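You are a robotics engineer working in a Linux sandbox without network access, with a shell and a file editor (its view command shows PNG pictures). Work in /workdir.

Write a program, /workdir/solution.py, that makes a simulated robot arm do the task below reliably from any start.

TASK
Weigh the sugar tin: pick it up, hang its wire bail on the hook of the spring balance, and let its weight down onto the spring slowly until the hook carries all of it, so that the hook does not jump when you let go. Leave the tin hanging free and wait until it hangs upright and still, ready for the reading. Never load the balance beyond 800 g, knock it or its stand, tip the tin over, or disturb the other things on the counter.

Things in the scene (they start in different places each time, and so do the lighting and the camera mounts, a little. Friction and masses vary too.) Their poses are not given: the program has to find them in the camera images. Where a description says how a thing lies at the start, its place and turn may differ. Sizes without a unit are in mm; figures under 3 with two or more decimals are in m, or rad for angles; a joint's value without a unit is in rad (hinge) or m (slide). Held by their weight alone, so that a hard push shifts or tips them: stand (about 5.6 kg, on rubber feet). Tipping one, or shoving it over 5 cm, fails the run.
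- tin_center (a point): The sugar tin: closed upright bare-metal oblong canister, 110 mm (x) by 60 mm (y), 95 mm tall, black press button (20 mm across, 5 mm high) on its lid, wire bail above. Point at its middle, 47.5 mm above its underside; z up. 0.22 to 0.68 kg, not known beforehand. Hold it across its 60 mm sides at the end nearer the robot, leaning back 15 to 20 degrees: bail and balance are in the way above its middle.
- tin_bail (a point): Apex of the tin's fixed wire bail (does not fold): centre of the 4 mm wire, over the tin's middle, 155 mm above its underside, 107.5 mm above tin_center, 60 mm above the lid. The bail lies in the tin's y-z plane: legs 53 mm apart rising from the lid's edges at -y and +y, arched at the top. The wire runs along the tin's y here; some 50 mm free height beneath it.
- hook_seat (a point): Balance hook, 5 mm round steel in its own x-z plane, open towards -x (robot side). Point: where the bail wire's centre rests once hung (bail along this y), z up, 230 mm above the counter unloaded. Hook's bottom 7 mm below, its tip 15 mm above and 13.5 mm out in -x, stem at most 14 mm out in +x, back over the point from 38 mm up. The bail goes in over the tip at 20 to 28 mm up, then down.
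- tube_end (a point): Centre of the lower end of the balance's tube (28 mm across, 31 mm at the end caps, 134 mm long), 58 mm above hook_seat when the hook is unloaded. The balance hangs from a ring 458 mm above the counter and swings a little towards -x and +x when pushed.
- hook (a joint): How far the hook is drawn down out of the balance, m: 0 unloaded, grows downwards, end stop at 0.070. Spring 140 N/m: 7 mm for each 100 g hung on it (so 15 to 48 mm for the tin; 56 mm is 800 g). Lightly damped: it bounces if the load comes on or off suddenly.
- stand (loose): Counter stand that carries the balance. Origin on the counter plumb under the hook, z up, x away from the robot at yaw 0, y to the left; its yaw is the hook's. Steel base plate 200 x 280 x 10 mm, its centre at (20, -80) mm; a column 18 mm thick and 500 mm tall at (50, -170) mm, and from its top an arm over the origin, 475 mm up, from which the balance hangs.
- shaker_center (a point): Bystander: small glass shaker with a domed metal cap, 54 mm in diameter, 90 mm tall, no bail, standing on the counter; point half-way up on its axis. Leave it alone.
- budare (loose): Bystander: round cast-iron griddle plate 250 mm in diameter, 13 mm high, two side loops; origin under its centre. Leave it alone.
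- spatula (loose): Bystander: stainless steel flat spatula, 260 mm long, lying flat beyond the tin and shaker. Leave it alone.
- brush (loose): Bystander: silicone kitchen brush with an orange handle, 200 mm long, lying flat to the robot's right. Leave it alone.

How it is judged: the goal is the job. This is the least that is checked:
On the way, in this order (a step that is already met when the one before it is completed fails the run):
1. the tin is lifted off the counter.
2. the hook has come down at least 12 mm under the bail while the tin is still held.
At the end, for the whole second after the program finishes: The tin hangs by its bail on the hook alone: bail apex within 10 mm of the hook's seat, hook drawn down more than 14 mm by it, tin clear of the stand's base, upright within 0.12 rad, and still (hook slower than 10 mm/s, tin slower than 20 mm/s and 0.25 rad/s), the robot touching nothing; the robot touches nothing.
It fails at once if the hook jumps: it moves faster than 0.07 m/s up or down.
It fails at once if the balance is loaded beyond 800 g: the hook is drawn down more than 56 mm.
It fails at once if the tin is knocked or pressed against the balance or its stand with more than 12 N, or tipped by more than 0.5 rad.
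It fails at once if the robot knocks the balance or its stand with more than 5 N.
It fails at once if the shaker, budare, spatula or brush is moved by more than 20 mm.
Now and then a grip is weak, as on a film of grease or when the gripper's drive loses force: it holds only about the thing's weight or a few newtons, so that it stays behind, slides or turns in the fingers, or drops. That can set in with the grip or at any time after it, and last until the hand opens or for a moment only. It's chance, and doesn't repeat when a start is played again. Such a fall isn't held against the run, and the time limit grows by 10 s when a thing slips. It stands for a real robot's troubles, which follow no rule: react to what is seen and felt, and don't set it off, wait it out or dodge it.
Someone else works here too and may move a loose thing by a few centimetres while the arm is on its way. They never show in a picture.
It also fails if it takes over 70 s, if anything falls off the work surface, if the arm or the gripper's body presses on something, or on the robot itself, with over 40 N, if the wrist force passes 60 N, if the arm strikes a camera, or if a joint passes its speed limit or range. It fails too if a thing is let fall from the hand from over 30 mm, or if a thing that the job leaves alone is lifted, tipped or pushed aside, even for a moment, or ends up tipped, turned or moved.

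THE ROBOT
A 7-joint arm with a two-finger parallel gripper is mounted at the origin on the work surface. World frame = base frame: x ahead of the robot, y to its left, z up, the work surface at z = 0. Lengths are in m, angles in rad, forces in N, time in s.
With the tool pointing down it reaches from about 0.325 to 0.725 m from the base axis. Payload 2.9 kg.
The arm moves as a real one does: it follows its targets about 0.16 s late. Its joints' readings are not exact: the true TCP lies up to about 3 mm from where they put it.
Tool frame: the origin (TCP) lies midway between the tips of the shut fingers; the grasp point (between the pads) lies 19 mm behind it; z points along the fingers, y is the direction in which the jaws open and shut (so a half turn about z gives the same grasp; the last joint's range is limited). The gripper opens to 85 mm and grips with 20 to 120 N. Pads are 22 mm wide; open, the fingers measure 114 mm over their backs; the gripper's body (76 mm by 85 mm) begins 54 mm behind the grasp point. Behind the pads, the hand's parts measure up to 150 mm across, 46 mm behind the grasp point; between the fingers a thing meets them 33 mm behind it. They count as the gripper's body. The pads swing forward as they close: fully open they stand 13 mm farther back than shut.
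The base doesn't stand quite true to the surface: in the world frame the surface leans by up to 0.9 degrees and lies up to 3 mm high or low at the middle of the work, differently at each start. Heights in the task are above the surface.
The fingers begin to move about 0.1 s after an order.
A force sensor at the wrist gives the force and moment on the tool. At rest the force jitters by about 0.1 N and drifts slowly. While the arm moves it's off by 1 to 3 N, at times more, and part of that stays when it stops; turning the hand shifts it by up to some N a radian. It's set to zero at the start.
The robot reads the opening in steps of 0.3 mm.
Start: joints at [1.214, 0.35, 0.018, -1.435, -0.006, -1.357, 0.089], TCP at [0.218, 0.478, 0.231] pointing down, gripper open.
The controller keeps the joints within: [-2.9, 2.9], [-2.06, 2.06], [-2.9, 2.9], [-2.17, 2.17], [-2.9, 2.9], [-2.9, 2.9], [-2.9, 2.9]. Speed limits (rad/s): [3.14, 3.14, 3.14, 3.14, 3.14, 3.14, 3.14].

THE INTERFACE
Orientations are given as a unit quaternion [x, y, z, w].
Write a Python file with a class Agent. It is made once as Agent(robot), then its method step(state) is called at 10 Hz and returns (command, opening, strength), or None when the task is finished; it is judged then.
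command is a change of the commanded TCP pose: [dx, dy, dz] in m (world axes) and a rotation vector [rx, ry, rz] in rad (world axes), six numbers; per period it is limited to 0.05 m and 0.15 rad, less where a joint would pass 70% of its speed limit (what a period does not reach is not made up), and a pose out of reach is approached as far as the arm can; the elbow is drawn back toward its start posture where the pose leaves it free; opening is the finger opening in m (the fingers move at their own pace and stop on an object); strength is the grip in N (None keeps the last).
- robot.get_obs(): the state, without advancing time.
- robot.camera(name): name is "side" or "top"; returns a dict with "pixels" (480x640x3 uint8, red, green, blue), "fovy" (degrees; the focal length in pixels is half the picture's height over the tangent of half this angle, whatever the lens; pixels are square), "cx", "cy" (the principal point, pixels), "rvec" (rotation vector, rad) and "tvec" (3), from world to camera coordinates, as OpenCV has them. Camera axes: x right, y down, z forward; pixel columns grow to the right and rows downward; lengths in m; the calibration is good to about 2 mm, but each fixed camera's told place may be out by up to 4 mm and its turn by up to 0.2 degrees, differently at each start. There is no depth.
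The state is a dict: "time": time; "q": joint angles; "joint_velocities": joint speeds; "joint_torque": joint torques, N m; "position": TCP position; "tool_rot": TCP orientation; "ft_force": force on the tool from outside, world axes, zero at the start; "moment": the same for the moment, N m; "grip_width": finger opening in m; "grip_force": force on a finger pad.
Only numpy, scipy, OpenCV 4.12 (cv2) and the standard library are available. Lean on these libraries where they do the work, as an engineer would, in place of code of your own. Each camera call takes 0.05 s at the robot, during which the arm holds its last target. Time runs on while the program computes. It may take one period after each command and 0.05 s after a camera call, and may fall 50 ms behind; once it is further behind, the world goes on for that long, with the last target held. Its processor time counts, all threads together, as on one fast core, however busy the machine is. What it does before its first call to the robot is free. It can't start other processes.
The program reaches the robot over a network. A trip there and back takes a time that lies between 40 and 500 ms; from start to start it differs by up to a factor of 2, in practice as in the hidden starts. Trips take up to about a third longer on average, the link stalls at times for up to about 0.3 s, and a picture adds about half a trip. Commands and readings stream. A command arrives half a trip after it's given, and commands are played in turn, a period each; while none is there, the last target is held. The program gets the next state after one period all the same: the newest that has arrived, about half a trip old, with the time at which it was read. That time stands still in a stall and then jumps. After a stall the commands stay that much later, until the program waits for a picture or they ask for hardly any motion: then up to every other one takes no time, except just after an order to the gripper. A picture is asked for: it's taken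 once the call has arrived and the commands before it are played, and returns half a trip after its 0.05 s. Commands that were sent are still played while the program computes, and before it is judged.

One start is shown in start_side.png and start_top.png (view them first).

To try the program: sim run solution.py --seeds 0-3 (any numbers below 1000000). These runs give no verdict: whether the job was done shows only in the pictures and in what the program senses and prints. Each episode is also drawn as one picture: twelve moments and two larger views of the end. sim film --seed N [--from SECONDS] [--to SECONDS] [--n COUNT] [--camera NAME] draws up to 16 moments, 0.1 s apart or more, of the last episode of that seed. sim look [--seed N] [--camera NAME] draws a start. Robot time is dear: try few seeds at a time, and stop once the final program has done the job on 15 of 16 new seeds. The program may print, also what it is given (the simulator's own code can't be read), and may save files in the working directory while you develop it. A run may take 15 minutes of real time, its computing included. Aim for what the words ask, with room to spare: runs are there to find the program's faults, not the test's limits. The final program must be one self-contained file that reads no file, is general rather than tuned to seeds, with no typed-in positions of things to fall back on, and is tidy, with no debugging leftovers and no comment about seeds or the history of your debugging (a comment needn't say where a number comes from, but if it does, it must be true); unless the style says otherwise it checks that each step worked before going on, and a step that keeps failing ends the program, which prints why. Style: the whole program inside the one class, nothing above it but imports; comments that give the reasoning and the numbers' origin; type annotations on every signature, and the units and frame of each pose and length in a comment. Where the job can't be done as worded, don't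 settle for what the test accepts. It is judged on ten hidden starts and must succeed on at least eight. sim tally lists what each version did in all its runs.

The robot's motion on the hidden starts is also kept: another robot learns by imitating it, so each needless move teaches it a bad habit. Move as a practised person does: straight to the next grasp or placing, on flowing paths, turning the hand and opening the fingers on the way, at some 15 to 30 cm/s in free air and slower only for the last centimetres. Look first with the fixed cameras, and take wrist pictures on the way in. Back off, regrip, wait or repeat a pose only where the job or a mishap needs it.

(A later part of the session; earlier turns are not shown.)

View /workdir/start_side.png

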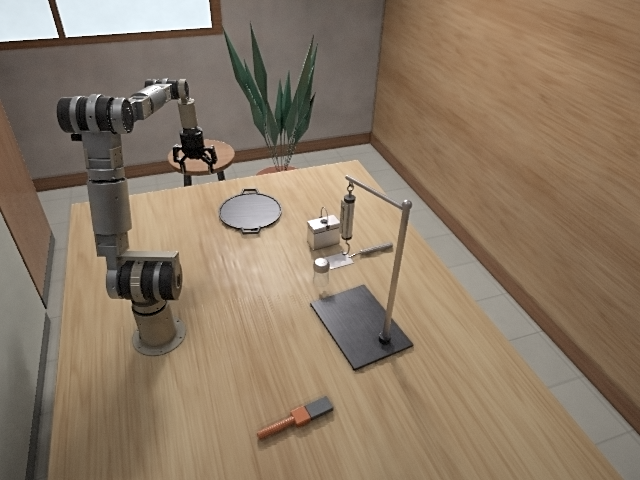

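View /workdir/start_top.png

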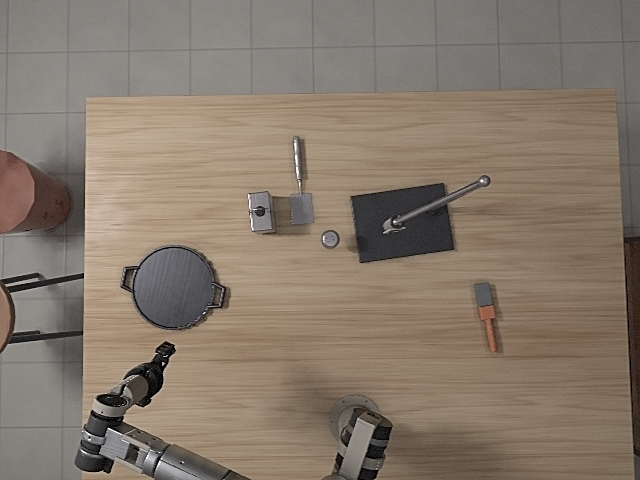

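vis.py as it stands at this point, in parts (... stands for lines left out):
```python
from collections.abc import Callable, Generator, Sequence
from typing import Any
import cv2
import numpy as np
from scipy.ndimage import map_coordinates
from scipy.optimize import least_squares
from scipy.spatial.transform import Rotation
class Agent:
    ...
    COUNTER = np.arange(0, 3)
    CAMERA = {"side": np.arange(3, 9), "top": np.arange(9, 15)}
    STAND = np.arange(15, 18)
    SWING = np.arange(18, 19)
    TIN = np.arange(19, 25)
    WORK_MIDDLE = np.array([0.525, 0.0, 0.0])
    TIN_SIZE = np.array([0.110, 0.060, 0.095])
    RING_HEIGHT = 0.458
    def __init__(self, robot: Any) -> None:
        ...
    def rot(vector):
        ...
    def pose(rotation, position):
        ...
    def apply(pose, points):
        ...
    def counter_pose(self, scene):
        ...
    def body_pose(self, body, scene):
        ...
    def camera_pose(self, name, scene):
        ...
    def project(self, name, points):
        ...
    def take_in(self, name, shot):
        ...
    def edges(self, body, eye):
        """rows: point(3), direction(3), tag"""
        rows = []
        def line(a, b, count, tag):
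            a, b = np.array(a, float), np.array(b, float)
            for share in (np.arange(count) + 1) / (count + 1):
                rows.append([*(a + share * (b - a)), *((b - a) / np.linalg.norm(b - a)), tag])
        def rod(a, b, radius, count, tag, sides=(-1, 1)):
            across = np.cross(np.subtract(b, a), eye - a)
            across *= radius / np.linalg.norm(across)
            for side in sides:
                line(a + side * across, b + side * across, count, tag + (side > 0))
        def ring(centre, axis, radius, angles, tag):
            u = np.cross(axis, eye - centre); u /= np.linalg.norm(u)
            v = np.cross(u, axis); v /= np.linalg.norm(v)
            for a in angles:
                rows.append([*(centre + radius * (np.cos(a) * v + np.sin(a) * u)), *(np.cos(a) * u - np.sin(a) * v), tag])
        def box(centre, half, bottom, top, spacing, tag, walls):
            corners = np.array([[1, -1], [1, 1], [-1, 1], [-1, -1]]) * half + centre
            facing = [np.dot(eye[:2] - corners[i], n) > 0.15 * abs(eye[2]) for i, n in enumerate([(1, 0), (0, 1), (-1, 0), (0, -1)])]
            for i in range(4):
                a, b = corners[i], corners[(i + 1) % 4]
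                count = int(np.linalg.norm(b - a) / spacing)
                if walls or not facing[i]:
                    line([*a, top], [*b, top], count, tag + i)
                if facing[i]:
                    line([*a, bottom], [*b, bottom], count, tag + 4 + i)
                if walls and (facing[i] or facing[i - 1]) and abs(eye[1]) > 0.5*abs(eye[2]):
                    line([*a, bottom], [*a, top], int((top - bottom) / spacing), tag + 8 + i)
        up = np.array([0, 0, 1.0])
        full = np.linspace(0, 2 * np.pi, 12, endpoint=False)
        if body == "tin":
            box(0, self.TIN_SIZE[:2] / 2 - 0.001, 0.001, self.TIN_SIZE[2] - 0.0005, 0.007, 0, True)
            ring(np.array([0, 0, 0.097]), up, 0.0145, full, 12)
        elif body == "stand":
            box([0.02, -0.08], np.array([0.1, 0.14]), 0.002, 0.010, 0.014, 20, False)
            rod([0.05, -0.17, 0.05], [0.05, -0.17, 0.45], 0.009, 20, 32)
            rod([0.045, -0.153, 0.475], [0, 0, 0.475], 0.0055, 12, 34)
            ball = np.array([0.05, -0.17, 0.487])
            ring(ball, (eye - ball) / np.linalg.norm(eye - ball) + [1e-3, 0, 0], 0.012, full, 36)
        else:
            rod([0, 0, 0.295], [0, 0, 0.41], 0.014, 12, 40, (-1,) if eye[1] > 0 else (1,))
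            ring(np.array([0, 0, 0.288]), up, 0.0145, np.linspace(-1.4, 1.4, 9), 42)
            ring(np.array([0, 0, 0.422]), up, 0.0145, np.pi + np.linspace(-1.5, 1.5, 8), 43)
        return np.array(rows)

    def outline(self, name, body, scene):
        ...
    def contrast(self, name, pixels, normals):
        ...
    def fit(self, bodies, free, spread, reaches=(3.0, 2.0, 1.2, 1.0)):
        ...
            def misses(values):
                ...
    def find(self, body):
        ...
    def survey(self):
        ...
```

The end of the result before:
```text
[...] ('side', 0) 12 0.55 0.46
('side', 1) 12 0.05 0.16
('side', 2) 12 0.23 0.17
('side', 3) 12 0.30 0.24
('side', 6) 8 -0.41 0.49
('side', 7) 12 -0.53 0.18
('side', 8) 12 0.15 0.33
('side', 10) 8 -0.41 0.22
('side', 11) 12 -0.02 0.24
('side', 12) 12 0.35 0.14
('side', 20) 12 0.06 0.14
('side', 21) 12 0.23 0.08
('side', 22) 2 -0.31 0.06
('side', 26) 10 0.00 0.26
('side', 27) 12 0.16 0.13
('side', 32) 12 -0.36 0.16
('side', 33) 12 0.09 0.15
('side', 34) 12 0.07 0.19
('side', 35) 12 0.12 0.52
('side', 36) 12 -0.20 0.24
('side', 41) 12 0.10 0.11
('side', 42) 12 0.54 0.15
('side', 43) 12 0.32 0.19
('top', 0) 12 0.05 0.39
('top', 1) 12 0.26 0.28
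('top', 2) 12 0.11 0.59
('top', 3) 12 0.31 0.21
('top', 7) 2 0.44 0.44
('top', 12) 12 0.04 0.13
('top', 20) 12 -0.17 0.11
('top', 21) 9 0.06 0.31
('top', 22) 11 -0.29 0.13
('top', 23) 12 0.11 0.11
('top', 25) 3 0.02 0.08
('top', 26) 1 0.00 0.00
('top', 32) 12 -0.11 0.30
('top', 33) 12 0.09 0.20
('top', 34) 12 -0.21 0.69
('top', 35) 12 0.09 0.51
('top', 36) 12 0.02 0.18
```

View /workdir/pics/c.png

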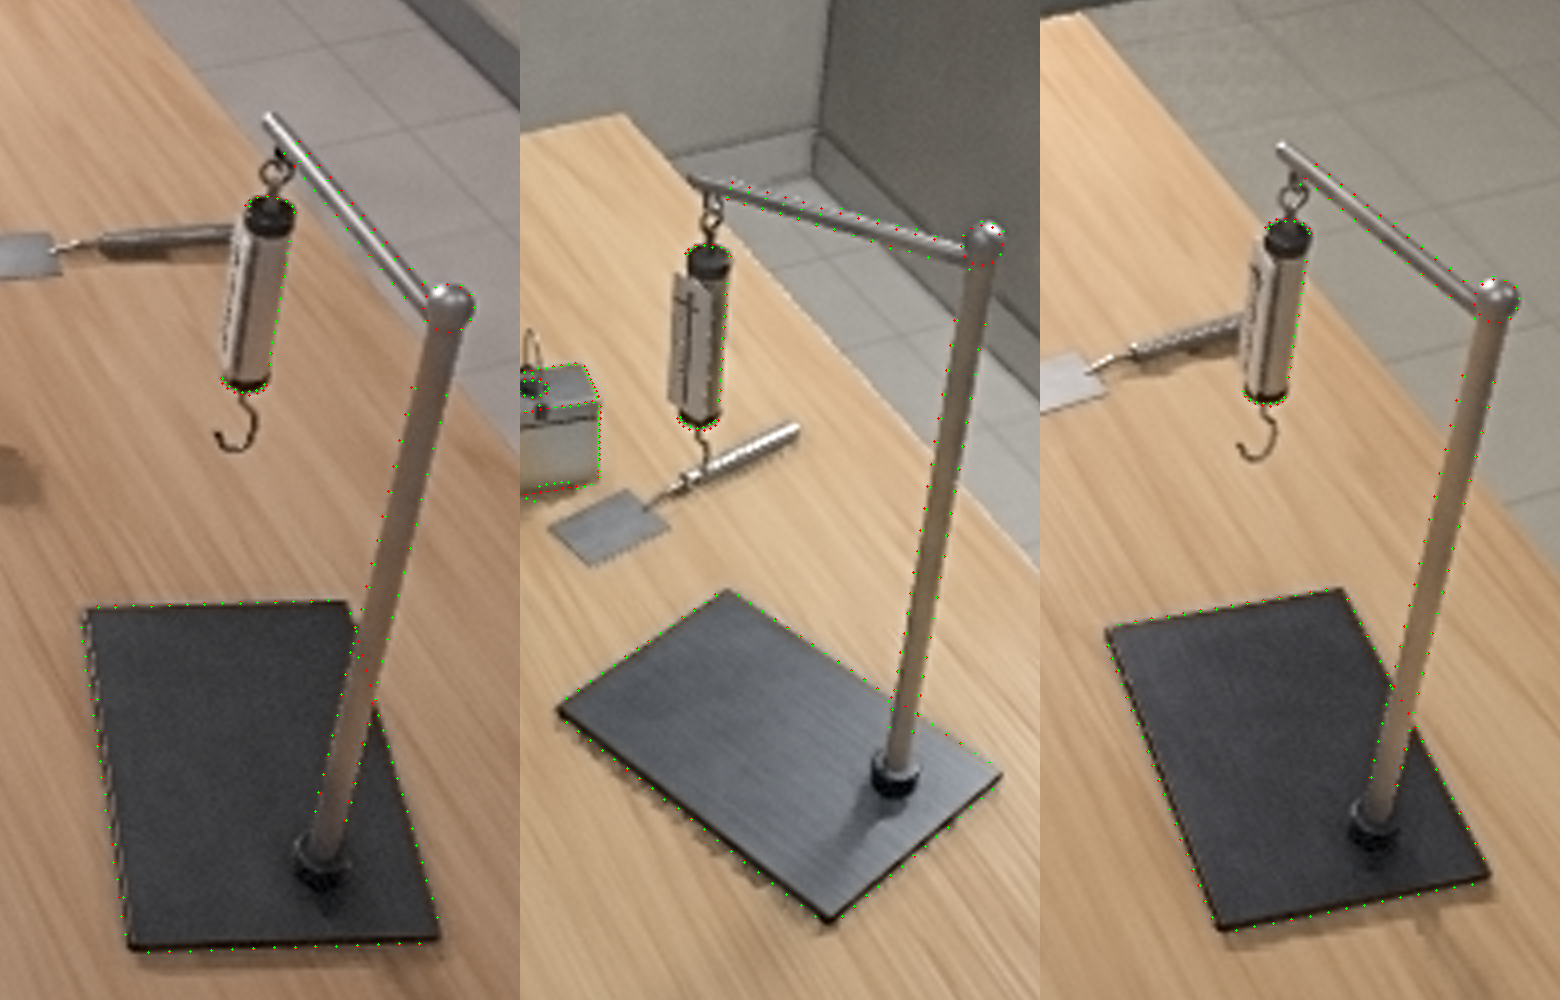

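```bash
cd /workdir; sed -i 's/- 0.001, 0.001, self.TIN_SIZE\[2\] - 0.0005/- 0.001, 0.0, self.TIN_SIZE[2] - 0.001/' vis.py; cat > exp_tail.py <<'E'

import pickle, time
Base=Agent
class Agent(Base):
    def __init__(s, robot):
        super().__init__(robot); s.log=[]; s.shots=[]; s.g=s.run(); s.opening=0.085; s.strength=80.; s.tag=''
    def step(s, st):
        s.st=st
        try: d=next(s.g)
        except StopIteration:
            n=time.time_ns(); print('ID',n); pickle.dump((s.log,s.shots),open('data/r_%d.pkl'%n,'wb')); return None
        s.log.append(dict(st,tag=s.tag,cmd=s.cmd.copy(),opening=s.opening))
        return d,s.opening,s.strength
    def tcp(s): return s.pose(Rotation.from_quat(s.st['tool_rot']).as_matrix(),s.st['position'])
    def look(s,names=('side','top')):
        d={}
        for n in names: d[n]=s.robot.camera(n); s.take_in(n,d[n])
        s.st=s.robot.get_obs(); s.shots.append(dict(d,st=s.st,tag=s.tag,scene=s.scene.copy()))
    def to(s,T):
        d=np.r_[T[:3,3]-s.cmd[:3,3],Rotation.from_matrix(T[:3,:3]@s.cmd[:3,:3].T).as_rotvec()]; s.cmd=T.copy(); return d
    def hold(s,n):
        for i in range(n): yield np.zeros(6)
    def move(s,T,dur,via=()):
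        A=s.cmd.copy(); rv=Rotation.from_matrix(T[:3,:3]@A[:3,:3].T).as_rotvec(); n=int(dur*10)
        for i in range(1,n+1):
            u=i/n; u=u*u*(3-2*u); P=np.array([A[:3,3],*via,T[:3,3]])
            while len(P)>1: P=P[:-1]*(1-u)+P[1:]*u
            yield s.to(s.pose(s.rot(rv*u)@A[:3,:3],P[0]))
    def tr(s,*p): return s.pose(np.eye(3),p)
    def F(s,n):
        f=[]
        for i in range(n):
            yield np.zeros(6); f.append(s.st['ft_force'])
        return np.mean(f,0)
    def run(s):
        s.cmd=s.tcp(); s.look(); s.survey(); C=s.counter_pose(s.scene)
        R=s.rot([0,-np.radians(18),0])@np.diag([1,-1,-1.])
        G=s.pose(R,np.array([-0.036,0,0.073])+0.022*R[:,2])
        g=C@s.body_pose('tin',s.scene)@G
        h=g@s.tr(0,0,-0.10); s.tag='approach'
        yield from s.move(h,2.5,[(g@s.tr(0,0,-0.16))[:3,3]])
        s.tag='hover'; s.look(); old=s.scene.copy(); t=s.find('tin'); 
        if np.hypot(*(t[1:3]-old[19:21]))>0.01: print('moved',t); s.scene[s.TIN]=[t[1],t[2],0,0,0,t[3]]
        print(s.fit([('top','tin'),('side','tin')],s.TIN[[0,1,5]],np.array([.02,.02,.1])),(s.scene-old)[19:])
        g=C@s.body_pose('tin',s.scene)@G; s.tag='descend'
        yield from s.move(g,1.2,[(g@s.tr(0,0,-0.06))[:3,3]])
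        s.tag='pre'; yield from s.hold(5); f0=yield from s.F(6)
        s.tag='close'; s.opening=0.05; yield from s.hold(14)
        s.tag='lift'; yield from s.move(s.tr(0,0,.012)@g,0.8)
        s.tag='weigh'; yield from s.hold(5); f1=yield from s.F(6); W=f0[2]-f1[2]; print('W',W); s.look()
        St=C@s.body_pose('stand',s.scene)
        pre=St@s.tr(-0.045,0,0.23+0.026-0.155)@G; s.tag='carry'
        yield from s.move(pre,3.0,[s.cmd[:3,3]+[0,0,.2],(s.tr(0,0,.04)@St@s.tr(-0.12,0,0.101)@G)[:3,3]])
        s.tag='prehook'; yield from s.hold(4); s.look()
        T=np.linalg.inv(C)@s.tcp()@np.linalg.inv(G); e=Rotation.from_matrix(T[:3,:3]).as_euler('xyz'); s.scene[s.TIN]=[*T[:3,3],*e]; old=s.scene.copy()
        print(s.fit([('top','tin'),('side','tin'),('top','stand'),('side','stand'),('side','balance')],np.r_[15:18,19:25],np.array([.003,.003,.01,.004,.004,.004,.01,.03,.01])),(s.scene-old)[15:]*1000)
        G=np.linalg.inv(C@s.body_pose('tin',s.scene))@s.cmd
        St=C@s.body_pose('stand',s.scene)
        at=lambda x,z: St@s.tr(x,0,0.075+z)@G
        s.tag='insert'; yield from s.move(at(0,.026),1.2,[at(-.03,.026)[:3,3]])
        s.tag='in'; yield from s.hold(5); f2=yield from s.F(6); s.look()
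        s.tag='lower'; yield from s.move(at(0,-W/140),4.0)
        s.tag='low'; yield from s.hold(5); f3=yield from s.F(10); s.look(); print('taken',f3-f2)
        s.tag='soft'; s.strength=20.; yield from s.hold(5); w=s.st['grip_width']
        s.tag='ease'
        for o in np.arange(w-0.003,w+0.004,0.0002): s.opening=o; yield np.zeros(6)
        s.tag='open'; s.opening=0.085; yield from s.hold(6)
        s.tag='away'; yield from s.move(s.cmd@s.tr(-0.05,0,-0.06),1.0)
        s.tag='watch'
        for i in range(24): s.look(('side',))
E
cat vis.py exp_tail.py > exp.py
cat > rn.sh <<'E'
#!/bin/bash
# usage: rn.sh prog seeds
sim run $1 --seeds $2 $3 > last.log; cat last.log
python3 - <<'P'
import re,os
for blk in re.split(r'(?m)^(?=seed )',open('last.log').read()):
    m=re.match(r'seed (\d+)',blk); n=re.search(r'ID (\d+)',blk)
    if m and n: os.rename(f'data/r_{n[1]}.pkl',f'data/r{m[1]}.pkl')
P
E
chmod +x rn.sh; ./rn.sh exp.py 0-1
cat > pl.py <<'E'
import sys,pickle,numpy as np
np.set_printoptions(precision=2,suppress=True,linewidth=200,floatmode='fixed',sign=' ')
log,shots=pickle.load(open(f'data/r{sys.argv[1]}.pkl','rb'))[:2]
a,b=(float(sys.argv[2]),float(sys.argv[3])) if len(sys.argv)>2 else (0,99)
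for l in log:
  if a<=l['time']<=b: print('%5.2f %-8s'%(l['time'],l['tag']),'%6.1f %6.1f %6.1f'%tuple(l['position']*1000),'%6.1f'%(l['cmd'][2,3]*1000),l['ft_force'],'%4d %4d %4d'%tuple(l['moment']*1000),'%.1f %.1f %.1f'%(l['opening']*1000,l['grip_width']*1000,l['grip_force']))
E
python3 pl.py 0
```

```text
seed 0: ran (31.27 s, 0.29 s of it while the program computed)
  peaks (forces smoothed over 0.04 s; joint_speed as a share of its limit): {'wrist_N': 9.18, 'joint_speed': 0.23}
  printed:
    0.7478457093238831 [1.60199057e-05 5.77322245e-05 0.00000000e+00 0.00000000e+00
     0.00000000e+00 2.75323468e-03]
    W 0.5063285706207805
    0.5480319857597351 [  0.24305835  -0.05400638  -1.30789995   0.          -3.54241229
       3.89234672   2.88688025   0.88429302 -13.0646082   -1.87251541]
    taken [0.23427956 0.16297333 0.09746243]
    ID 1799214331036437050
seed 1: ran (31.16 s, 0.28 s of it while the program computed)
  peaks (forces smoothed over 0.04 s; joint_speed as a share of its limit): {'wrist_N': 28.99, 'joint_speed': 0.93}
  printed:
    0.7231777906417847 [-0.00021184 -0.00020569  0.          0.          0.         -0.00366228]
    W 5.543258941768182
    0.551925003528595 [ 2.96830567 -7.92444336  2.64808155  0.         -3.54586015  3.36396086
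      3.90242265  0.53397747 -3.92301814 -3.86255132]
    taken [ 0.3744823  -0.31718607  0.05961354]
    ID 1799214326765510605
seed 0 drawn, picture: /workdir/pics/film_16_0.png
seed 1 drawn, picture: /workdir/pics/film_16_1.png
2 run
 0.00 approach  215.6  479.2  228.2  228.0 [ 0.00  0.00  0.00]   -3   -2   -5 85.0 85.5 0.0
 0.50 approach  215.7  479.3  228.3  227.4 [-0.04 -0.09 -0.01]    0    5   13 85.0 85.5 0.0
 0.61 approach  215.8  479.1  228.3  226.4 [-0.16  0.30 -0.39]   23   -4    1 85.0 84.9 0.0
 0.71 approach  216.9  476.7  229.5  225.1 [-0.55  0.40  0.24]   40   11    1 85.0 84.9 0.0
 0.80 approach  222.5  468.1  229.5  223.3 [-0.60  0.14 -0.63]   -8   15    1 85.0 84.9 0.0
 0.91 approach  232.1  456.3  229.4  221.2 [-0.12  0.04 -0.66]   16   15    6 85.0 84.9 0.0
 1.01 approach  240.2  443.2  228.6  218.6 [-0.38  0.81 -0.37]   31   56   12 85.0 84.9 0.0
 1.11 approach  252.3  425.6  227.4  215.6 [-0.01  0.72 -0.28]   -5   27   -1 85.0 84.9 0.0
 1.20 approach  264.9  406.9  225.9  212.3 [ 0.56  1.11 -0.39]   -7   41    4 85.0 84.9 0.0
 1.31 approach  280.9  382.4  223.5  208.5 [-1.35  0.75 -0.46]   10   28   13 85.0 84.9 0.0
 1.40 approach  294.7  360.3  221.0  204.4 [ 0.02  1.39 -0.45]   -6   36   -7 85.0 84.9 0.0
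 1.51 approach  311.7  334.8  217.5  200.0 [ 0.65  0.45 -0.38]  -22   45   -2 85.0 84.9 0.0
 1.60 approach  326.4  313.2  214.3  195.3 [ 0.20  0.84  0.21]  -29   49  -15 85.0 84.9 0.0
 1.71 approach  342.9  288.9  210.1  190.3 [ 0.62  0.23 -0.18]  -53   62    2 85.0 84.9 0.0
 1.81 approach  357.3  268.0  205.7  185.2 [-0.11  0.32 -0.57]  -54   78    0 85.0 84.9 0.0
 1.90 approach  369.9  250.0  201.5  180.1 [ 0.57 -0.34  0.01]  -60   89   -6 85.0 84.9 0.0
 2.01 approach  383.8  230.3  196.3  174.9 [ 0.49 -0.45  0.04]  -63   98   11 85.0 84.9 0.0
 2.11 approach  395.3  213.7  191.5  170.0 [ 0.51 -0.63 -0.10] -127   80  -10 85.0 84.9 0.0
 2.21 approach  404.1  202.3  187.1  165.2 [-1.05 -0.12  0.12]  -46  141    0 85.0 84.9 0.0
 2.30 approach  411.1  193.5  183.6  160.9 [ 0.05  0.42  0.51]  -75  155   15 85.0 84.9 0.0
 2.40 approach  417.6  185.8  179.1  157.1 [ 0.20 -0.22 -0.48]  -87  140    0 85.0 84.9 0.0
 2.51 approach  423.1  179.8  174.0  153.9 [-0.16 -0.69 -0.55]  -79  158  -11 85.0 84.9 0.0
 2.60 approach  426.7  176.4  169.9  151.5 [ 0.12 -0.55 -0.14]  -67  153   -7 85.0 84.9 0.0
 2.71 approach  429.9  173.6  165.6  149.9 [ 0.08  0.20 -0.51]  -52  175   -9 85.0 84.9 0.0
 2.80 approach  432.1  171.6  162.4  149.4 [ 0.60 -0.30 -0.45]  -69  172   -9 85.0 84.9 0.0
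 2.91 descend   433.8  170.8  159.2  147.9 [ 0.63 -0.56  0.01]  -78  160    1 85.0 84.9 0.0
 3.38 descend   433.7  174.8  152.7  143.7 [ 0.19 -0.26 -0.01]  -45  200   -8 85.0 84.9 0.0
 3.49 descend   433.8  175.2  152.0  137.0 [ 0.01  0.01  0.24]  -51  194    2 85.0 84.9 0.0
 3.59 descend   434.4  175.7  149.9  128.4 [-0.06  0.08  0.23]  -44  188    5 85.0 84.9 0.0
 3.68 descend   435.5  176.9  146.1  118.1 [ 0.23 -0.16  0.42]  -54  183    6 85.0 84.9 0.0
 3.79 descend   437.8  177.2  138.7  106.6 [ 0.15 -0.60  0.43]  -61  191   -3 85.0 84.9 0.0
 3.89 descend   440.6  177.4  130.0   94.5 [ 0.38 -0.11 -0.14]  -51  186   -4 85.0 84.9 0.0
 3.99 descend   444.0  177.8  119.7   82.5 [-0.01  0.44  0.63]  -33  196   -6 85.0 84.9 0.0
 4.09 descend   447.6  178.3  108.4   71.6 [ 0.33 -0.30  0.24]  -39  209    3 85.0 84.9 0.0
 4.18 descend   451.0  179.0   97.7   62.6 [ 0.40 -0.78  0.01]  -56  193    5 85.0 84.9 0.0
 4.29 descend   454.9  179.9   85.3   56.4 [ 0.12 -0.00 -0.06]  -41  191   -1 85.0 84.9 0.0
 4.38 descend   457.8  180.7   75.7   54.2 [-0.45  0.25 -0.28]  -50  198    0 85.0 84.9 0.0
 4.48 pre       460.4  181.3   67.1   54.2 [ 0.33  0.23 -0.31]  -36  194    1 85.0 84.9 0.0
 4.59 pre       462.2  181.8   61.1   54.2 [ 0.50 -0.09 -0.47]  -48  177   -4 85.0 84.9 0.0
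 4.69 pre       463.0  182.1   58.7   54.2 [ 0.00 -0.27 -0.00]  -34  185  -10 85.0 84.9 0.0
 4.78 pre       463.3  182.3   57.9   54.2 [ 0.08 -0.17 -0.10]  -36  183    9 85.0 84.9 0.0
 4.89 pre       463.4  182.4   57.6   54.2 [ 0.19 -0.11 -0.03]  -41  197   -5 85.0 84.9 0.0
 4.98 pre       463.4  182.4   57.4   54.2 [ 0.17 -0.05 -0.05]  -47  208  -12 85.0 84.9 0.0
 5.09 pre       463.4  182.4   57.4   54.2 [ 0.14 -0.07 -0.03]  -47  200  -12 85.0 84.9 0.0
 5.19 pre       463.4  182.4   57.3   54.2 [ 0.09 -0.22  0.05]  -44  203   -1 85.0 84.9 0.0
 5.29 pre       463.4  182.4   57.3   54.2 [ 0.07 -0.18  0.13]  -42  197    1 85.0 84.9 0.0
 5.39 pre       463.4  182.4   57.3   54.2 [ 0.05 -0.11  0.07]  -46  187   -1 85.0 84.9 0.0
 5.48 pre       463.3  182.4   57.2   54.2 [ 0.13 -0.13  0.08]  -61  184  -10 85.0 84.9 0.0
 5.58 close     463.3  182.4   57.2   54.2 [ 0.10 -0.17  0.09]  -49  198   -5 50.0 84.9 0.0
 5.69 close     463.3  182.4   57.2   54.2 [ 0.07 -0.20  0.10]  -60  186    6 50.0 84.9 0.0
 5.79 close     463.3  182.4   57.2   54.2 [ 0.19 -0.30  0.16]  -77  190    4 50.0 78.4 0.0
 5.89 close     463.3  182.4   57.1   54.2 [ 0.03 -0.19  0.05]  -62  194    0 50.0 64.7 0.0
 5.99 close     464.2  182.9   57.6   54.2 [ 1.38  1.92  3.73]  208  -61   72 50.0 59.1 90.6
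 6.09 close     464.0  182.8   57.6   54.2 [-0.54 -0.28  7.13]  -97  222  -27 50.0 59.1 91.1
 6.18 close     464.0  182.8   57.5   54.2 [ 0.90  0.56  2.76]  182  -43  -32 50.0 59.7 46.3
 6.29 close     463.8  182.8   57.3   54.2 [ 0.55 -0.17  0.28]   81  160  -37 50.0 60.0 8.2
 6.39 close     463.8  182.8   57.3   54.2 [ 0.45 -0.21  0.83]   70  153  -50 50.0 60.0 7.8
 6.49 close     463.9  182.8   57.3   54.2 [ 0.47 -0.14  0.75]   65  158  -55 50.0 60.0 7.8
 6.59 close     463.8  182.8   57.3   54.2 [ 0.72  0.24  0.70]  128  122  -35 50.0 60.0 7.9
 6.69 close     463.7  182.7   57.2   54.2 [ 0.75  0.44  0.65]  168  128  -22 50.0 60.0 7.8
 6.79 close     463.7  182.7   57.1   54.2 [ 0.65  0.45  0.67]  167  137  -33 50.0 60.0 7.8
 6.88 close     463.4  182.6   57.1   54.2 [ 0.76  0.69  0.21]  184  127   -2 50.0 60.0 7.6
 6.98 lift      463.3  182.6   57.0   54.7 [ 0.57  0.92  0.42]  249  169   15 50.0 60.0 7.6
 7.09 lift      463.3  182.5   57.0   56.1 [ 0.41  1.19  0.36]  316  162   30 50.0 60.0 8.0
 7.18 lift      463.2  182.4   57.0   58.0 [ 0.52  1.28  0.48]  333  154   46 50.0 60.0 8.1
 7.29 lift      462.8  182.1   56.8   60.2 [ 0.57  1.17  0.24]  311  151   48 50.0 60.0 7.8
 7.39 lift      461.9  181.4   56.8   62.4 [ 0.40  0.74 -0.32]  209  223   45 50.0 60.0 6.7
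 7.49 lift      461.1  181.1   58.2   64.3 [ 0.40  0.95 -0.51]  251  260   72 50.0 60.0 6.9
 7.58 lift      460.5  180.8   60.0   65.7 [ 0.62  0.50 -0.92]  181  247   56 50.0 60.0 6.5
 7.68 lift      461.2  181.1   62.9   66.2 [-0.17  0.24 -0.57]  108  293   42 50.0 60.0 7.3
 7.78 weigh     462.1  181.3   65.6   66.2 [ 0.45  0.25 -0.91]   32  259   24 50.0 60.0 7.8
 7.88 weigh     462.7  181.5   67.5   66.2 [ 0.38 -0.38 -0.36]  -40  234   -8 50.0 60.0 7.8
 7.99 weigh     463.0  181.7   68.5   66.2 [ 0.19 -0.87 -0.71] -124  236  -43 50.0 60.0 7.8
 8.09 weigh     463.1  181.7   68.8   66.2 [ 0.27 -0.51 -0.58] -111  239  -49 50.0 60.0 7.8
 8.18 weigh     463.3  181.8   69.0   66.2 [ 0.26 -0.69 -0.62] -115  253  -41 50.0 60.0 7.8
 8.29 weigh     463.4  181.8   69.2   66.2 [ 0.18 -0.67 -0.64] -125  273  -38 50.0 60.0 7.8
 8.38 weigh     463.4  181.8   69.3   66.2 [ 0.06 -0.63 -0.53]  -98  276  -37 50.0 60.0 7.8
 8.48 weigh     463.5  181.8   69.3   66.2 [ 0.17 -0.63 -0.52]  -88  264  -28 50.0 60.0 7.8
 8.59 weigh     463.5  181.8   69.4   66.2 [ 0.19 -0.51 -0.62]  -69  262  -14 50.0 60.0 7.8
 8.69 weigh     463.5  181.8   69.4   66.2 [ 0.11 -0.45 -0.57]  -59  264    0 50.0 60.0 7.8
 8.78 weigh     463.6  181.8   69.5   66.2 [ 0.25 -0.34 -0.65]  -47  279   -9 50.0 60.0 7.8
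 8.89 carry     463.6  181.8   69.5   68.1 [-0.42 -0.90  0.24] -136  302  -41 50.0 60.0 7.9
 9.22 carry     463.7  181.9   69.4   73.7 [-0.37 -1.00  0.43]  -86  271  -19 50.0 60.0 7.9
 9.33 carry     463.7  181.8   70.0   82.4 [ 0.62 -0.39 -0.92]  -10  209    4 50.0 60.0 7.7
 9.43 carry     463.4  181.9   72.6   93.4 [ 0.24 -0.21 -0.86]  -65  221  -22 50.0 60.0 7.5
 9.53 carry     463.6  181.7   77.9  106.2 [ 0.51 -0.23 -1.21]  -26  220   -6 50.0 60.0 7.8
 9.62 carry     463.5  181.5   86.5  120.0 [ 1.20  0.01 -0.52]  -14  212    6 50.0 59.7 7.8
 9.73 carry     462.8  181.9   98.5  134.1 [-0.11  0.76 -0.14]    8  229   24 50.0 53.5 0.0
 9.82 carry     463.3  178.0  110.1  147.8 [ 0.74 -0.10 -0.05]  -52  190  -12 50.0 49.9 0.0
 9.93 carry     463.7  172.2  123.5  160.5 [ 0.26  0.16 -0.30]  -47  190   -2 50.0 49.9 0.0
10.03 carry     464.2  163.8  138.4  171.8 [ 0.36  1.53 -0.75]    3  211   11 50.0 49.9 0.0
10.13 carry     465.2  151.9  151.8  181.3 [ 0.72  0.59 -0.93]   -4  195   -4 50.0 49.9 0.0
10.23 carry     466.7  136.4  164.2  188.9 [-0.82  0.96  0.38]  -17  202    5 50.0 49.9 0.0
10.33 carry     468.9  116.9  175.3  194.3 [ 0.65 -0.16 -0.20]    7  188   -3 50.0 49.9 0.0
10.43 carry     471.7   93.9  184.5  197.6 [ 0.61  0.40  0.36]   -2  222    0 50.0 49.9 0.0
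10.53 carry     474.5   69.1  191.8  199.0 [ 0.62 -0.29  0.79]   -3  207   17 50.0 49.9 0.0
10.62 carry     477.5   44.3  196.8  198.5 [ 0.99 -0.68  0.44]    4  186    1 50.0 49.9 0.0
10.73 carry     481.6   13.0  202.1  196.5 [ 0.52 -0.74  0.65]    6  226    8 50.0 49.9 0.0
10.83 carry     485.9  -16.9  204.7  193.3 [-0.20 -0.64 -0.20]   10  197    0 50.0 49.9 0.0
10.93 carry     490.6  -47.0  204.7  189.1 [ 0.48 -1.09 -0.26]   14  207  -13 50.0 49.9 0.0
11.03 carry     495.8  -76.4  203.0  184.3 [ 0.59 -0.94  0.52]   12  195   -7 50.0 49.9 0.0
11.12 carry     500.6 -103.5  200.6  179.3 [-0.26 -0.63  0.40]   11  191    0 50.0 49.9 0.0
11.23 carry     506.2 -134.1  196.7  174.2 [-0.19  0.36  0.40]   13  193  -11 50.0 49.9 0.0
11.32 carry     511.1 -157.5  192.6  169.3 [-0.79 -1.03  0.11]    8  194  -15 50.0 49.9 0.0
11.43 carry     516.7 -181.3  187.3  164.8 [ 0.29 -1.37 -0.92]    2  205  -27 50.0 49.9 0.0
11.53 carry     522.1 -196.6  182.6  160.8 [ 0.09 -0.71 -0.48]   25  184   -6 50.0 49.9 0.0
11.62 carry     527.8 -210.6  177.7  157.5 [-0.02 -0.96  0.59]   16  192   -2 50.0 49.9 0.0
11.73 carry     534.8 -222.0  172.7  154.8 [ 1.02 -1.45  0.54]   12  193  -20 50.0 49.9 0.0
11.83 carry     541.4 -228.3  167.3  152.9 [ 0.06 -0.84 -0.10]   35  191   -5 50.0 49.9 0.0
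11.93 carry     547.3 -232.0  162.7  151.8 [ 1.23 -0.87  0.14]   36  172  -22 50.0 49.9 0.0
12.03 carry     552.1 -234.2  159.1  151.4 [ 0.31 -0.85 -0.43]   40  174   -9 50.0 49.9 0.0
12.13 prehook   555.4 -236.1  156.8  151.4 [ 0.50 -0.46 -0.15]   48  170   11 50.0 49.9 0.0
12.22 prehook   557.3 -237.1  155.5  151.4 [ 0.29 -0.29  0.16]   42  173    8 50.0 49.9 0.0
12.33 prehook   558.6 -237.2  154.8  151.4 [ 0.13 -0.00  0.43]   56  206   -3 50.0 49.9 0.0
12.43 prehook   559.7 -236.7  154.3  151.4 [-0.00 -0.15  0.24]   53  168    7 50.0 49.9 0.0
12.53 insert    561.0 -235.7  153.7  151.2 [ 0.32  0.15  0.30]   58  176   -6 50.0 49.9 0.0
12.88 insert    559.9 -238.0  154.0  150.6 [ 0.31 -0.19  0.22]   46  185    3 50.0 49.9 0.0
12.97 insert    559.7 -238.4  154.2  149.9 [ 0.47 -0.38  0.25]   47  182   -3 50.0 49.9 0.0
13.07 insert    559.9 -238.9  153.8  149.0 [ 0.71 -0.22  0.13]   50  183   -7 50.0 49.9 0.0
13.17 insert    560.1 -239.5  153.2  148.2 [ 0.31 -0.24  0.24]   71  187   -3 50.0 49.9 0.0
13.28 insert    563.6 -241.3  154.8  147.4 [ 0.03 -0.43  0.04]   27  172  -13 50.0 49.9 0.0
13.38 insert    567.6 -242.8  153.9  146.8 [ 0.09  0.03 -0.00]   57  200   -3 50.0 49.9 0.0
13.47 insert    571.8 -244.5  152.6  146.4 [-0.32 -0.07  0.35]   57  192    8 50.0 49.9 0.0
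13.57 insert    577.3 -246.7  151.2  146.2 [ 0.33 -0.51 -0.16]   32  163  -11 50.0 49.9 0.0
13.67 insert    582.1 -248.4  150.3  146.0 [ 0.35 -0.37  0.05]   34  173  -13 50.0 49.9 0.0
13.78 insert    587.9 -250.5  149.7  146.0 [ 0.32 -0.46  0.46]   45  167   -6 50.0 49.9 0.0
13.88 insert    593.0 -252.2  149.3  146.0 [-0.02 -0.05  0.18]   54  162   -8 50.0 49.9 0.0
13.97 in        597.1 -253.6  149.1  146.0 [-0.30 -0.28  0.96]   36  173   -3 50.0 49.9 0.0
14.07 in        599.8 -254.5  149.0  146.0 [ 0.45 -0.11  0.35]   29  166    2 50.0 49.9 0.0
14.18 in        601.2 -254.9  149.0  146.0 [ 0.20 -0.12  0.20]   58  169   -8 50.0 49.9 0.0
14.28 in        601.7 -255.1  148.9  146.0 [ 0.23 -0.38  0.24]   36  159    0 50.0 49.9 0.0
14.38 in        602.0 -255.2  148.6  146.0 [ 0.19 -0.41  0.33]   45  172   -4 50.0 49.9 0.0
14.47 in        602.4 -255.2  148.3  146.0 [ 0.23 -0.42  0.26]   39  164    5 50.0 49.9 0.0
14.57 in        602.7 -255.3  148.1  146.0 [ 0.17 -0.48  0.28]   41  162   -8 50.0 49.9 0.0
14.67 in        602.9 -255.4  147.9  146.0 [ 0.22 -0.48  0.18]   51  176   -2 50.0 49.9 0.0
14.78 in        603.0 -255.4  147.7  146.0 [ 0.27 -0.37  0.13]   54  183    4 50.0 49.9 0.0
14.88 in        602.3 -255.2  148.0  146.0 [ 0.29 -0.55 -0.02]   36  176   -1 50.0 49.9 0.0
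14.97 in        602.0 -255.1  148.4  146.0 [ 0.16 -0.29  0.01]   38  170  -16 50.0 49.9 0.0
15.07 lower     602.0 -255.2  148.7  145.9 [ 0.19 -0.34  0.15]   38  172   -1 50.0 49.9 0.0
15.42 lower     602.0 -255.1  149.1  145.8 [ 0.00 -0.53  0.18]   39  167   -8 50.0 49.9 0.0
15.52 lower     602.0 -255.1  149.0  145.5 [ 0.07 -0.60  0.18]   44  186   -4 50.0 49.9 0.0
15.62 lower     602.0 -255.1  148.9  145.1 [ 0.35 -0.56  0.27]   42  184   -4 50.0 49.9 0.0
15.72 lower     602.0 -255.2  148.8  144.7 [ 0.38 -0.47  0.20]   24  169   -4 50.0 49.9 0.0
15.82 lower     602.0 -255.1  148.5  144.2 [ 0.29 -0.41  0.04]   50  181  -14 50.0 49.9 0.0
15.93 lower     601.9 -255.1  148.2  143.6 [ 0.29 -0.26 -0.05]   54  168   -6 50.0 49.9 0.0
16.02 lower     602.0 -255.2  147.8  142.9 [ 0.19 -0.30  0.16]   54  174   -6 50.0 49.9 0.0
16.12 lower     602.0 -255.1  147.2  142.1 [ 0.36 -0.25  0.04]   39  182   -6 50.0 49.9 0.0
16.23 lower     602.0 -255.1  146.6  141.3 [ 0.36 -0.31  0.10]   51  172   -5 50.0 49.9 0.0
16.32 lower     602.0 -255.1  146.0  140.5 [ 0.15 -0.26  0.24]   37  162   -8 50.0 49.9 0.0
16.40 lower     602.0 -255.1  145.4  139.6 [-0.11 -0.49  0.26]   35  181  -17 50.0 49.9 0.0
16.52 lower     602.0 -255.1  144.6  138.6 [ 0.30 -0.17  0.22]   46  175  -12 50.0 49.9 0.0
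16.62 lower     602.0 -255.1  144.1  137.6 [ 0.31 -0.35  0.16]   44  164    5 50.0 49.9 0.0
16.73 lower     602.0 -255.1  143.4  136.6 [ 0.26 -0.03 -0.00]   50  186   -5 50.0 49.9 0.0
16.82 lower     602.0 -255.1  142.8  135.5 [ 0.39 -0.21  0.05]   55  170  -11 50.0 49.9 0.0
16.93 lower     602.1 -255.1  142.1  134.5 [ 0.55 -0.45  0.06]   39  173  -18 50.0 49.9 0.0
17.02 lower     602.1 -255.1  141.4  133.4 [ 0.29 -0.49  0.33]   53  160   -8 50.0 49.9 0.0
17.12 lower     602.1 -255.1  140.7  132.3 [ 0.33 -0.35  0.53]   53  171    1 50.0 49.9 0.0
17.23 lower     602.2 -255.2  140.1  131.2 [ 0.36 -0.51  0.16]   37  170  -12 50.0 49.9 0.0
17.32 lower     602.2 -255.2  139.5  130.1 [ 0.31 -0.47  0.15]   29  176   -6 50.0 49.9 0.0
17.43 lower     602.2 -255.1  137.7  128.9 [ 0.13 -0.51 -0.13]   23  174  -17 50.0 49.9 0.0
17.52 lower     602.0 -255.1  135.8  127.9 [ 0.16 -0.41 -0.33]   40  189  -25 50.0 49.9 0.0
17.62 lower     602.0 -255.1  134.2  126.8 [ 0.15 -0.32 -0.43]   27  182   -4 50.0 49.9 0.0
17.72 lower     601.9 -255.0  132.9  125.7 [-0.24 -0.08 -0.10]   39  177    2 50.0 49.9 0.0
17.82 lower     601.9 -255.0  131.5  124.7 [ 0.26 -0.25  0.14]   46  179  -15 50.0 49.9 0.0
17.92 lower     601.9 -255.0  130.4  123.7 [ 0.29 -0.03  0.04]   42  168   -4 50.0 49.9 0.0
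18.02 lower     601.9 -255.0  129.2  122.7 [ 0.36 -0.31  0.27]   33  164  -16 50.0 49.9 0.0
18.12 lower     601.9 -255.0  128.2  121.8 [ 0.50 -0.17  0.22]   45  161  -16 50.0 49.9 0.0
18.23 lower     601.9 -255.0  127.1  121.0 [ 0.21 -0.63  0.13]   55  169   -1 50.0 49.9 0.0
18.32 lower     601.9 -255.0  126.2  120.2 [ 0.48 -0.52  0.29]   34  194  -13 50.0 49.9 0.0
18.43 lower     601.8 -255.0  125.2  119.4 [ 0.21 -0.46  0.39]   25  165  -11 50.0 49.9 0.0
18.52 lower     601.8 -255.0  124.4  118.8 [ 0.36 -0.58  0.44]   42  168  -17 50.0 49.9 0.0
18.62 lower     601.8 -254.9  123.6  118.2 [ 0.22 -0.24 -0.00]   39  166  -12 50.0 49.9 0.0
18.73 lower     601.8 -254.9  122.8  117.6 [ 0.19 -0.32  0.18]   49  183  -14 50.0 49.9 0.0
18.82 lower     601.8 -254.9  122.1  117.2 [ 0.25 -0.16  0.13]   37  173   -1 50.0 49.9 0.0
18.93 lower     601.8 -254.9  121.5  116.8 [ 0.47 -0.50  0.18]   25  164  -14 50.0 49.9 0.0
19.02 lower     601.8 -254.9  121.0  116.6 [ 0.41 -0.61  0.05]   31  173   -3 50.0 49.9 0.0
19.12 lower     601.8 -254.9  120.5  116.4 [ 0.43 -0.62  0.27]   53  182   -9 50.0 49.9 0.0
19.23 lower     601.8 -254.9  120.1  116.4 [ 0.43 -0.34  0.31]   45  150    2 50.0 49.9 0.0
19.32 low       601.8 -255.0  119.8  116.4 [ 0.39 -0.32  0.01]   45  166  -11 50.0 49.9 0.0
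19.43 low       601.8 -254.9  119.6  116.4 [ 0.36 -0.33  0.05]   34  156   -6 50.0 49.9 0.0
19.52 low       601.8 -254.9  119.4  116.4 [ 0.47 -0.48  0.07]   44  166    5 50.0 49.9 0.0
19.62 low       601.8 -254.9  119.3  116.4 [ 0.50 -0.21  0.10]   28  162   10 50.0 49.9 0.0
19.73 low       601.8 -254.9  119.2  116.4 [ 0.40 -0.27  0.23]   60  161    0 50.0 49.9 0.0
19.82 low       601.8 -254.9  119.2  116.4 [ 0.34 -0.30  0.18]   47  176   -2 50.0 49.9 0.0
19.93 low       601.8 -254.9  119.1  116.4 [ 0.46 -0.32  0.25]   48  162   -6 50.0 49.9 0.0
20.02 low       601.8 -254.9  119.0  116.4 [ 0.42 -0.22  0.16]   51  169  -16 50.0 49.9 0.0
20.12 low       601.7 -254.9  118.9  116.4 [ 0.36 -0.25  0.26]   48  148   -7 50.0 49.9 0.0
20.22 low       601.7 -254.9  118.8  116.4 [ 0.37 -0.25  0.29]   47  176    1 50.0 49.9 0.0
20.32 low       601.7 -254.8  118.7  116.4 [ 0.50 -0.20  0.21]   51  171    0 50.0 49.9 0.0
20.42 low       601.7 -254.9  118.7  116.4 [ 0.43 -0.28  0.26]   34  162   -3 50.0 49.9 0.0
20.52 low       601.7 -254.9  118.6  116.4 [ 0.53 -0.32  0.26]   55  167    6 50.0 49.9 0.0
20.62 low       601.7 -254.9  118.5  116.4 [ 0.52 -0.19  0.13]   43  171   -4 50.0 49.9 0.0
20.73 low       601.7 -254.8  118.4  116.4 [ 0.45 -0.18  0.13]   37  164   -5 50.0 49.9 0.0
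20.82 soft      601.7 -254.8  118.4  116.4 [ 0.48 -0.36  0.25]   44  154   -9 50.0 49.9 0.0
21.18 soft      601.6 -254.9  118.2  116.4 [ 0.45 -0.12  0.21]   55  175   -8 50.0 49.9 0.0
21.29 soft      601.6 -254.9  118.2  116.4 [ 0.59 -0.17  0.12]   61  166    7 50.0 49.9 0.0
21.39 soft      601.7 -254.9  118.6  116.4 [ 0.46 -0.23  0.33]   34  151   -1 50.0 49.9 0.0
21.49 soft      601.8 -254.9  119.0  116.4 [ 0.34 -0.08  0.09]   50  176   13 50.0 49.9 0.0
21.58 ease      601.8 -254.9  119.3  116.4 [ 0.43 -0.08 -0.04]   47  174    1 46.9 49.9 0.0
21.69 ease      601.9 -254.9  119.5  116.4 [ 0.45 -0.09  0.07]   68  158  -20 47.1 49.9 0.0
21.78 ease      601.9 -254.9  119.5  116.4 [ 0.61 -0.07  0.00]   49  181   -3 47.3 46.9 0.0
21.89 ease      601.8 -254.9  119.5  116.4 [ 0.47 -0.22 -0.03]   40  158   -4 47.5 47.2 0.0
21.99 ease      601.6 -254.8  119.3  116.4 [ 0.52 -0.13  0.13]   64  171    0 47.7 47.2 0.0
22.09 ease      601.6 -254.8  119.2  116.4 [ 0.47 -0.06  0.15]   48  165   -8 47.9 47.5 0.0
22.15 ease      601.7 -254.9  119.2  116.4 [ 0.34 -0.01  0.03]   49  171   -9 48.1 47.5 0.0
22.15 ease      601.7 -254.9  119.2  116.4 [ 0.34 -0.01  0.03]   49  171   -9 48.3 47.5 0.0
22.39 ease      601.9 -254.9  119.3  116.4 [ 0.43 -0.11  0.02]   54  184    1 48.5 47.8 0.0
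22.49 ease      601.9 -255.0  119.3  116.4 [ 0.52 -0.02  0.05]   51  175    8 48.7 48.1 0.0
22.59 ease      602.0 -255.0  119.6  116.4 [ 0.40 -0.13  0.37]   42  161  -14 48.9 48.1 0.0
22.69 ease      602.0 -255.0  119.7  116.4 [ 0.45 -0.18  0.12]   49  176   -8 49.1 48.4 0.0
22.78 ease      602.0 -255.0  119.7  116.4 [ 0.54 -0.21 -0.06]   42  167   -5 49.3 48.7 0.0
22.89 ease      602.0 -255.0  119.7  116.4 [ 0.55 -0.05  0.17]   50  176   -6 49.5 48.7 0.0
22.99 ease      602.1 -255.0  119.7  116.4 [ 0.48 -0.06  0.08]   56  169  -12 49.7 49.0 0.0
23.08 ease      601.9 -254.9  119.6  116.4 [ 0.26 -0.19  0.19]   42  171   15 49.9 49.3 0.0
23.19 ease      601.7 -254.9  119.3  116.4 [ 0.47 -0.27  0.22]   48  150   -6 50.1 49.3 0.0
23.29 ease      601.7 -254.9  119.3  116.4 [ 0.49 -0.10  0.17]   51  155   -2 50.3 49.6 0.0
23.39 ease      601.8 -254.9  119.3  116.4 [ 0.38 -0.14  0.05]   40  175  -12 50.5 49.9 0.0
23.49 ease      601.8 -254.9  119.3  116.4 [ 0.56 -0.05  0.18]   52  165  -19 50.7 49.9 0.0
23.59 ease      601.8 -254.9  119.3  116.4 [ 0.57 -0.20  0.20]   43  164   -9 50.9 50.2 0.0
23.69 ease      601.8 -254.9  119.3  116.4 [ 0.35 -0.29  0.14]   50  162   -2 51.1 50.5 0.0
23.79 ease      601.8 -254.9  119.3  116.4 [ 0.37 -0.21  0.14]   51  162   -2 51.3 50.5 0.0
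23.89 ease      601.8 -254.9  119.3  116.4 [ 0.45 -0.22  0.03]   57  161   -5 51.5 50.8 0.0
23.99 ease      601.9 -254.9  119.3  116.4 [ 0.39 -0.22  0.11]   41  168   -4 51.7 51.1 0.0
24.06 ease      601.8 -254.9  119.3  116.4 [ 0.41 -0.27  0.01]   43  173   -1 51.9 51.1 0.0
24.06 ease      601.8 -254.9  119.3  116.4 [ 0.41 -0.27  0.01]   43  173   -1 52.1 51.1 0.0
24.06 ease      601.8 -254.9  119.3  116.4 [ 0.41 -0.27  0.01]   43  173   -1 52.3 51.1 0.0
24.39 ease      602.0 -254.9  119.7  116.4 [ 0.48 -0.28  0.10]   29  178  -14 52.5 51.7 0.0
24.48 ease      602.0 -254.9  119.7  116.4 [ 0.52 -0.28 -0.04]   46  167   -4 52.7 52.0 0.0
24.58 ease      602.0 -254.9  119.7  116.4 [ 0.56 -0.32  0.14]   47  167    3 52.9 52.0 0.0
24.69 ease      602.0 -255.1  119.8  116.4 [ 0.24 -0.23  0.22]   45  175   -8 53.1 52.3 0.0
24.78 ease      602.0 -255.1  119.8  116.4 [ 0.17 -0.23  0.21]   40  170   -3 53.3 52.6 0.0
24.88 ease      602.0 -255.0  119.8  116.4 [ 0.34 -0.21  0.28]   57  176   10 53.5 52.6 0.0
24.99 ease      601.7 -254.9  119.3  116.4 [ 0.21 -0.49 -0.03]   42  188   -5 53.7 52.9 0.0
25.08 open      601.6 -254.9  119.3  116.4 [ 0.26 -0.22 -0.06]   47  170  -11 85.0 53.2 0.0
25.18 open      601.7 -254.8  119.3  116.4 [ 0.32 -0.38  0.07]   43  182    3 85.0 53.2 0.0
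25.29 open      601.7 -254.8  119.3  116.4 [ 0.40 -0.34  0.20]   56  173   -7 85.0 53.5 0.0
25.39 open      601.7 -254.8  119.3  116.4 [ 0.34 -0.33  0.05]   36  161   -3 85.0 53.8 0.0
25.49 open      601.7 -254.8  119.3  116.4 [ 0.45 -0.19  0.12]   54  186  -12 85.0 61.8 0.0
25.59 open      601.7 -254.8  119.3  116.4 [ 0.43 -0.30  0.21]   55  149   13 85.0 75.7 0.0
25.69 away      601.7 -255.0  119.4  117.6 [ 0.30 -0.34  0.35]   39  156    3 85.0 84.9 0.0
25.79 away      601.7 -255.0  119.4  120.8 [ 0.30 -0.33  0.28]   57  158   -8 85.0 84.9 0.0
25.88 away      601.7 -255.0  119.3  125.7 [ 0.35 -0.26  0.28]   42  181   -8 85.0 84.9 0.0
25.98 away      601.7 -254.9  119.4  131.6 [ 0.31 -0.24  0.42]   48  168    2 85.0 84.9 0.0
26.08 away      601.3 -254.8  120.0  138.0 [ 0.41 -0.48  0.48]   41  135    3 85.0 84.9 0.0
26.19 away      598.6 -253.9  121.9  144.3 [ 0.10 -0.61 -0.41]   59  164   -6 85.0 84.9 0.0
26.29 away      594.2 -252.4  125.6  150.2 [ 0.49 -0.02 -0.29]   44  157   17 85.0 84.9 0.0
26.39 away      586.7 -251.2  130.6  155.1 [ 0.79 -1.41  0.25]   39  170    0 85.0 84.9 0.0
26.49 away      578.2 -248.8  136.4  158.3 [ 0.48 -0.18  0.61]   45  168  -10 85.0 84.9 0.0
26.59 away      569.3 -245.9  142.7  159.6 [-0.15 -0.40  0.51]   33  172   -3 85.0 84.9 0.0
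```

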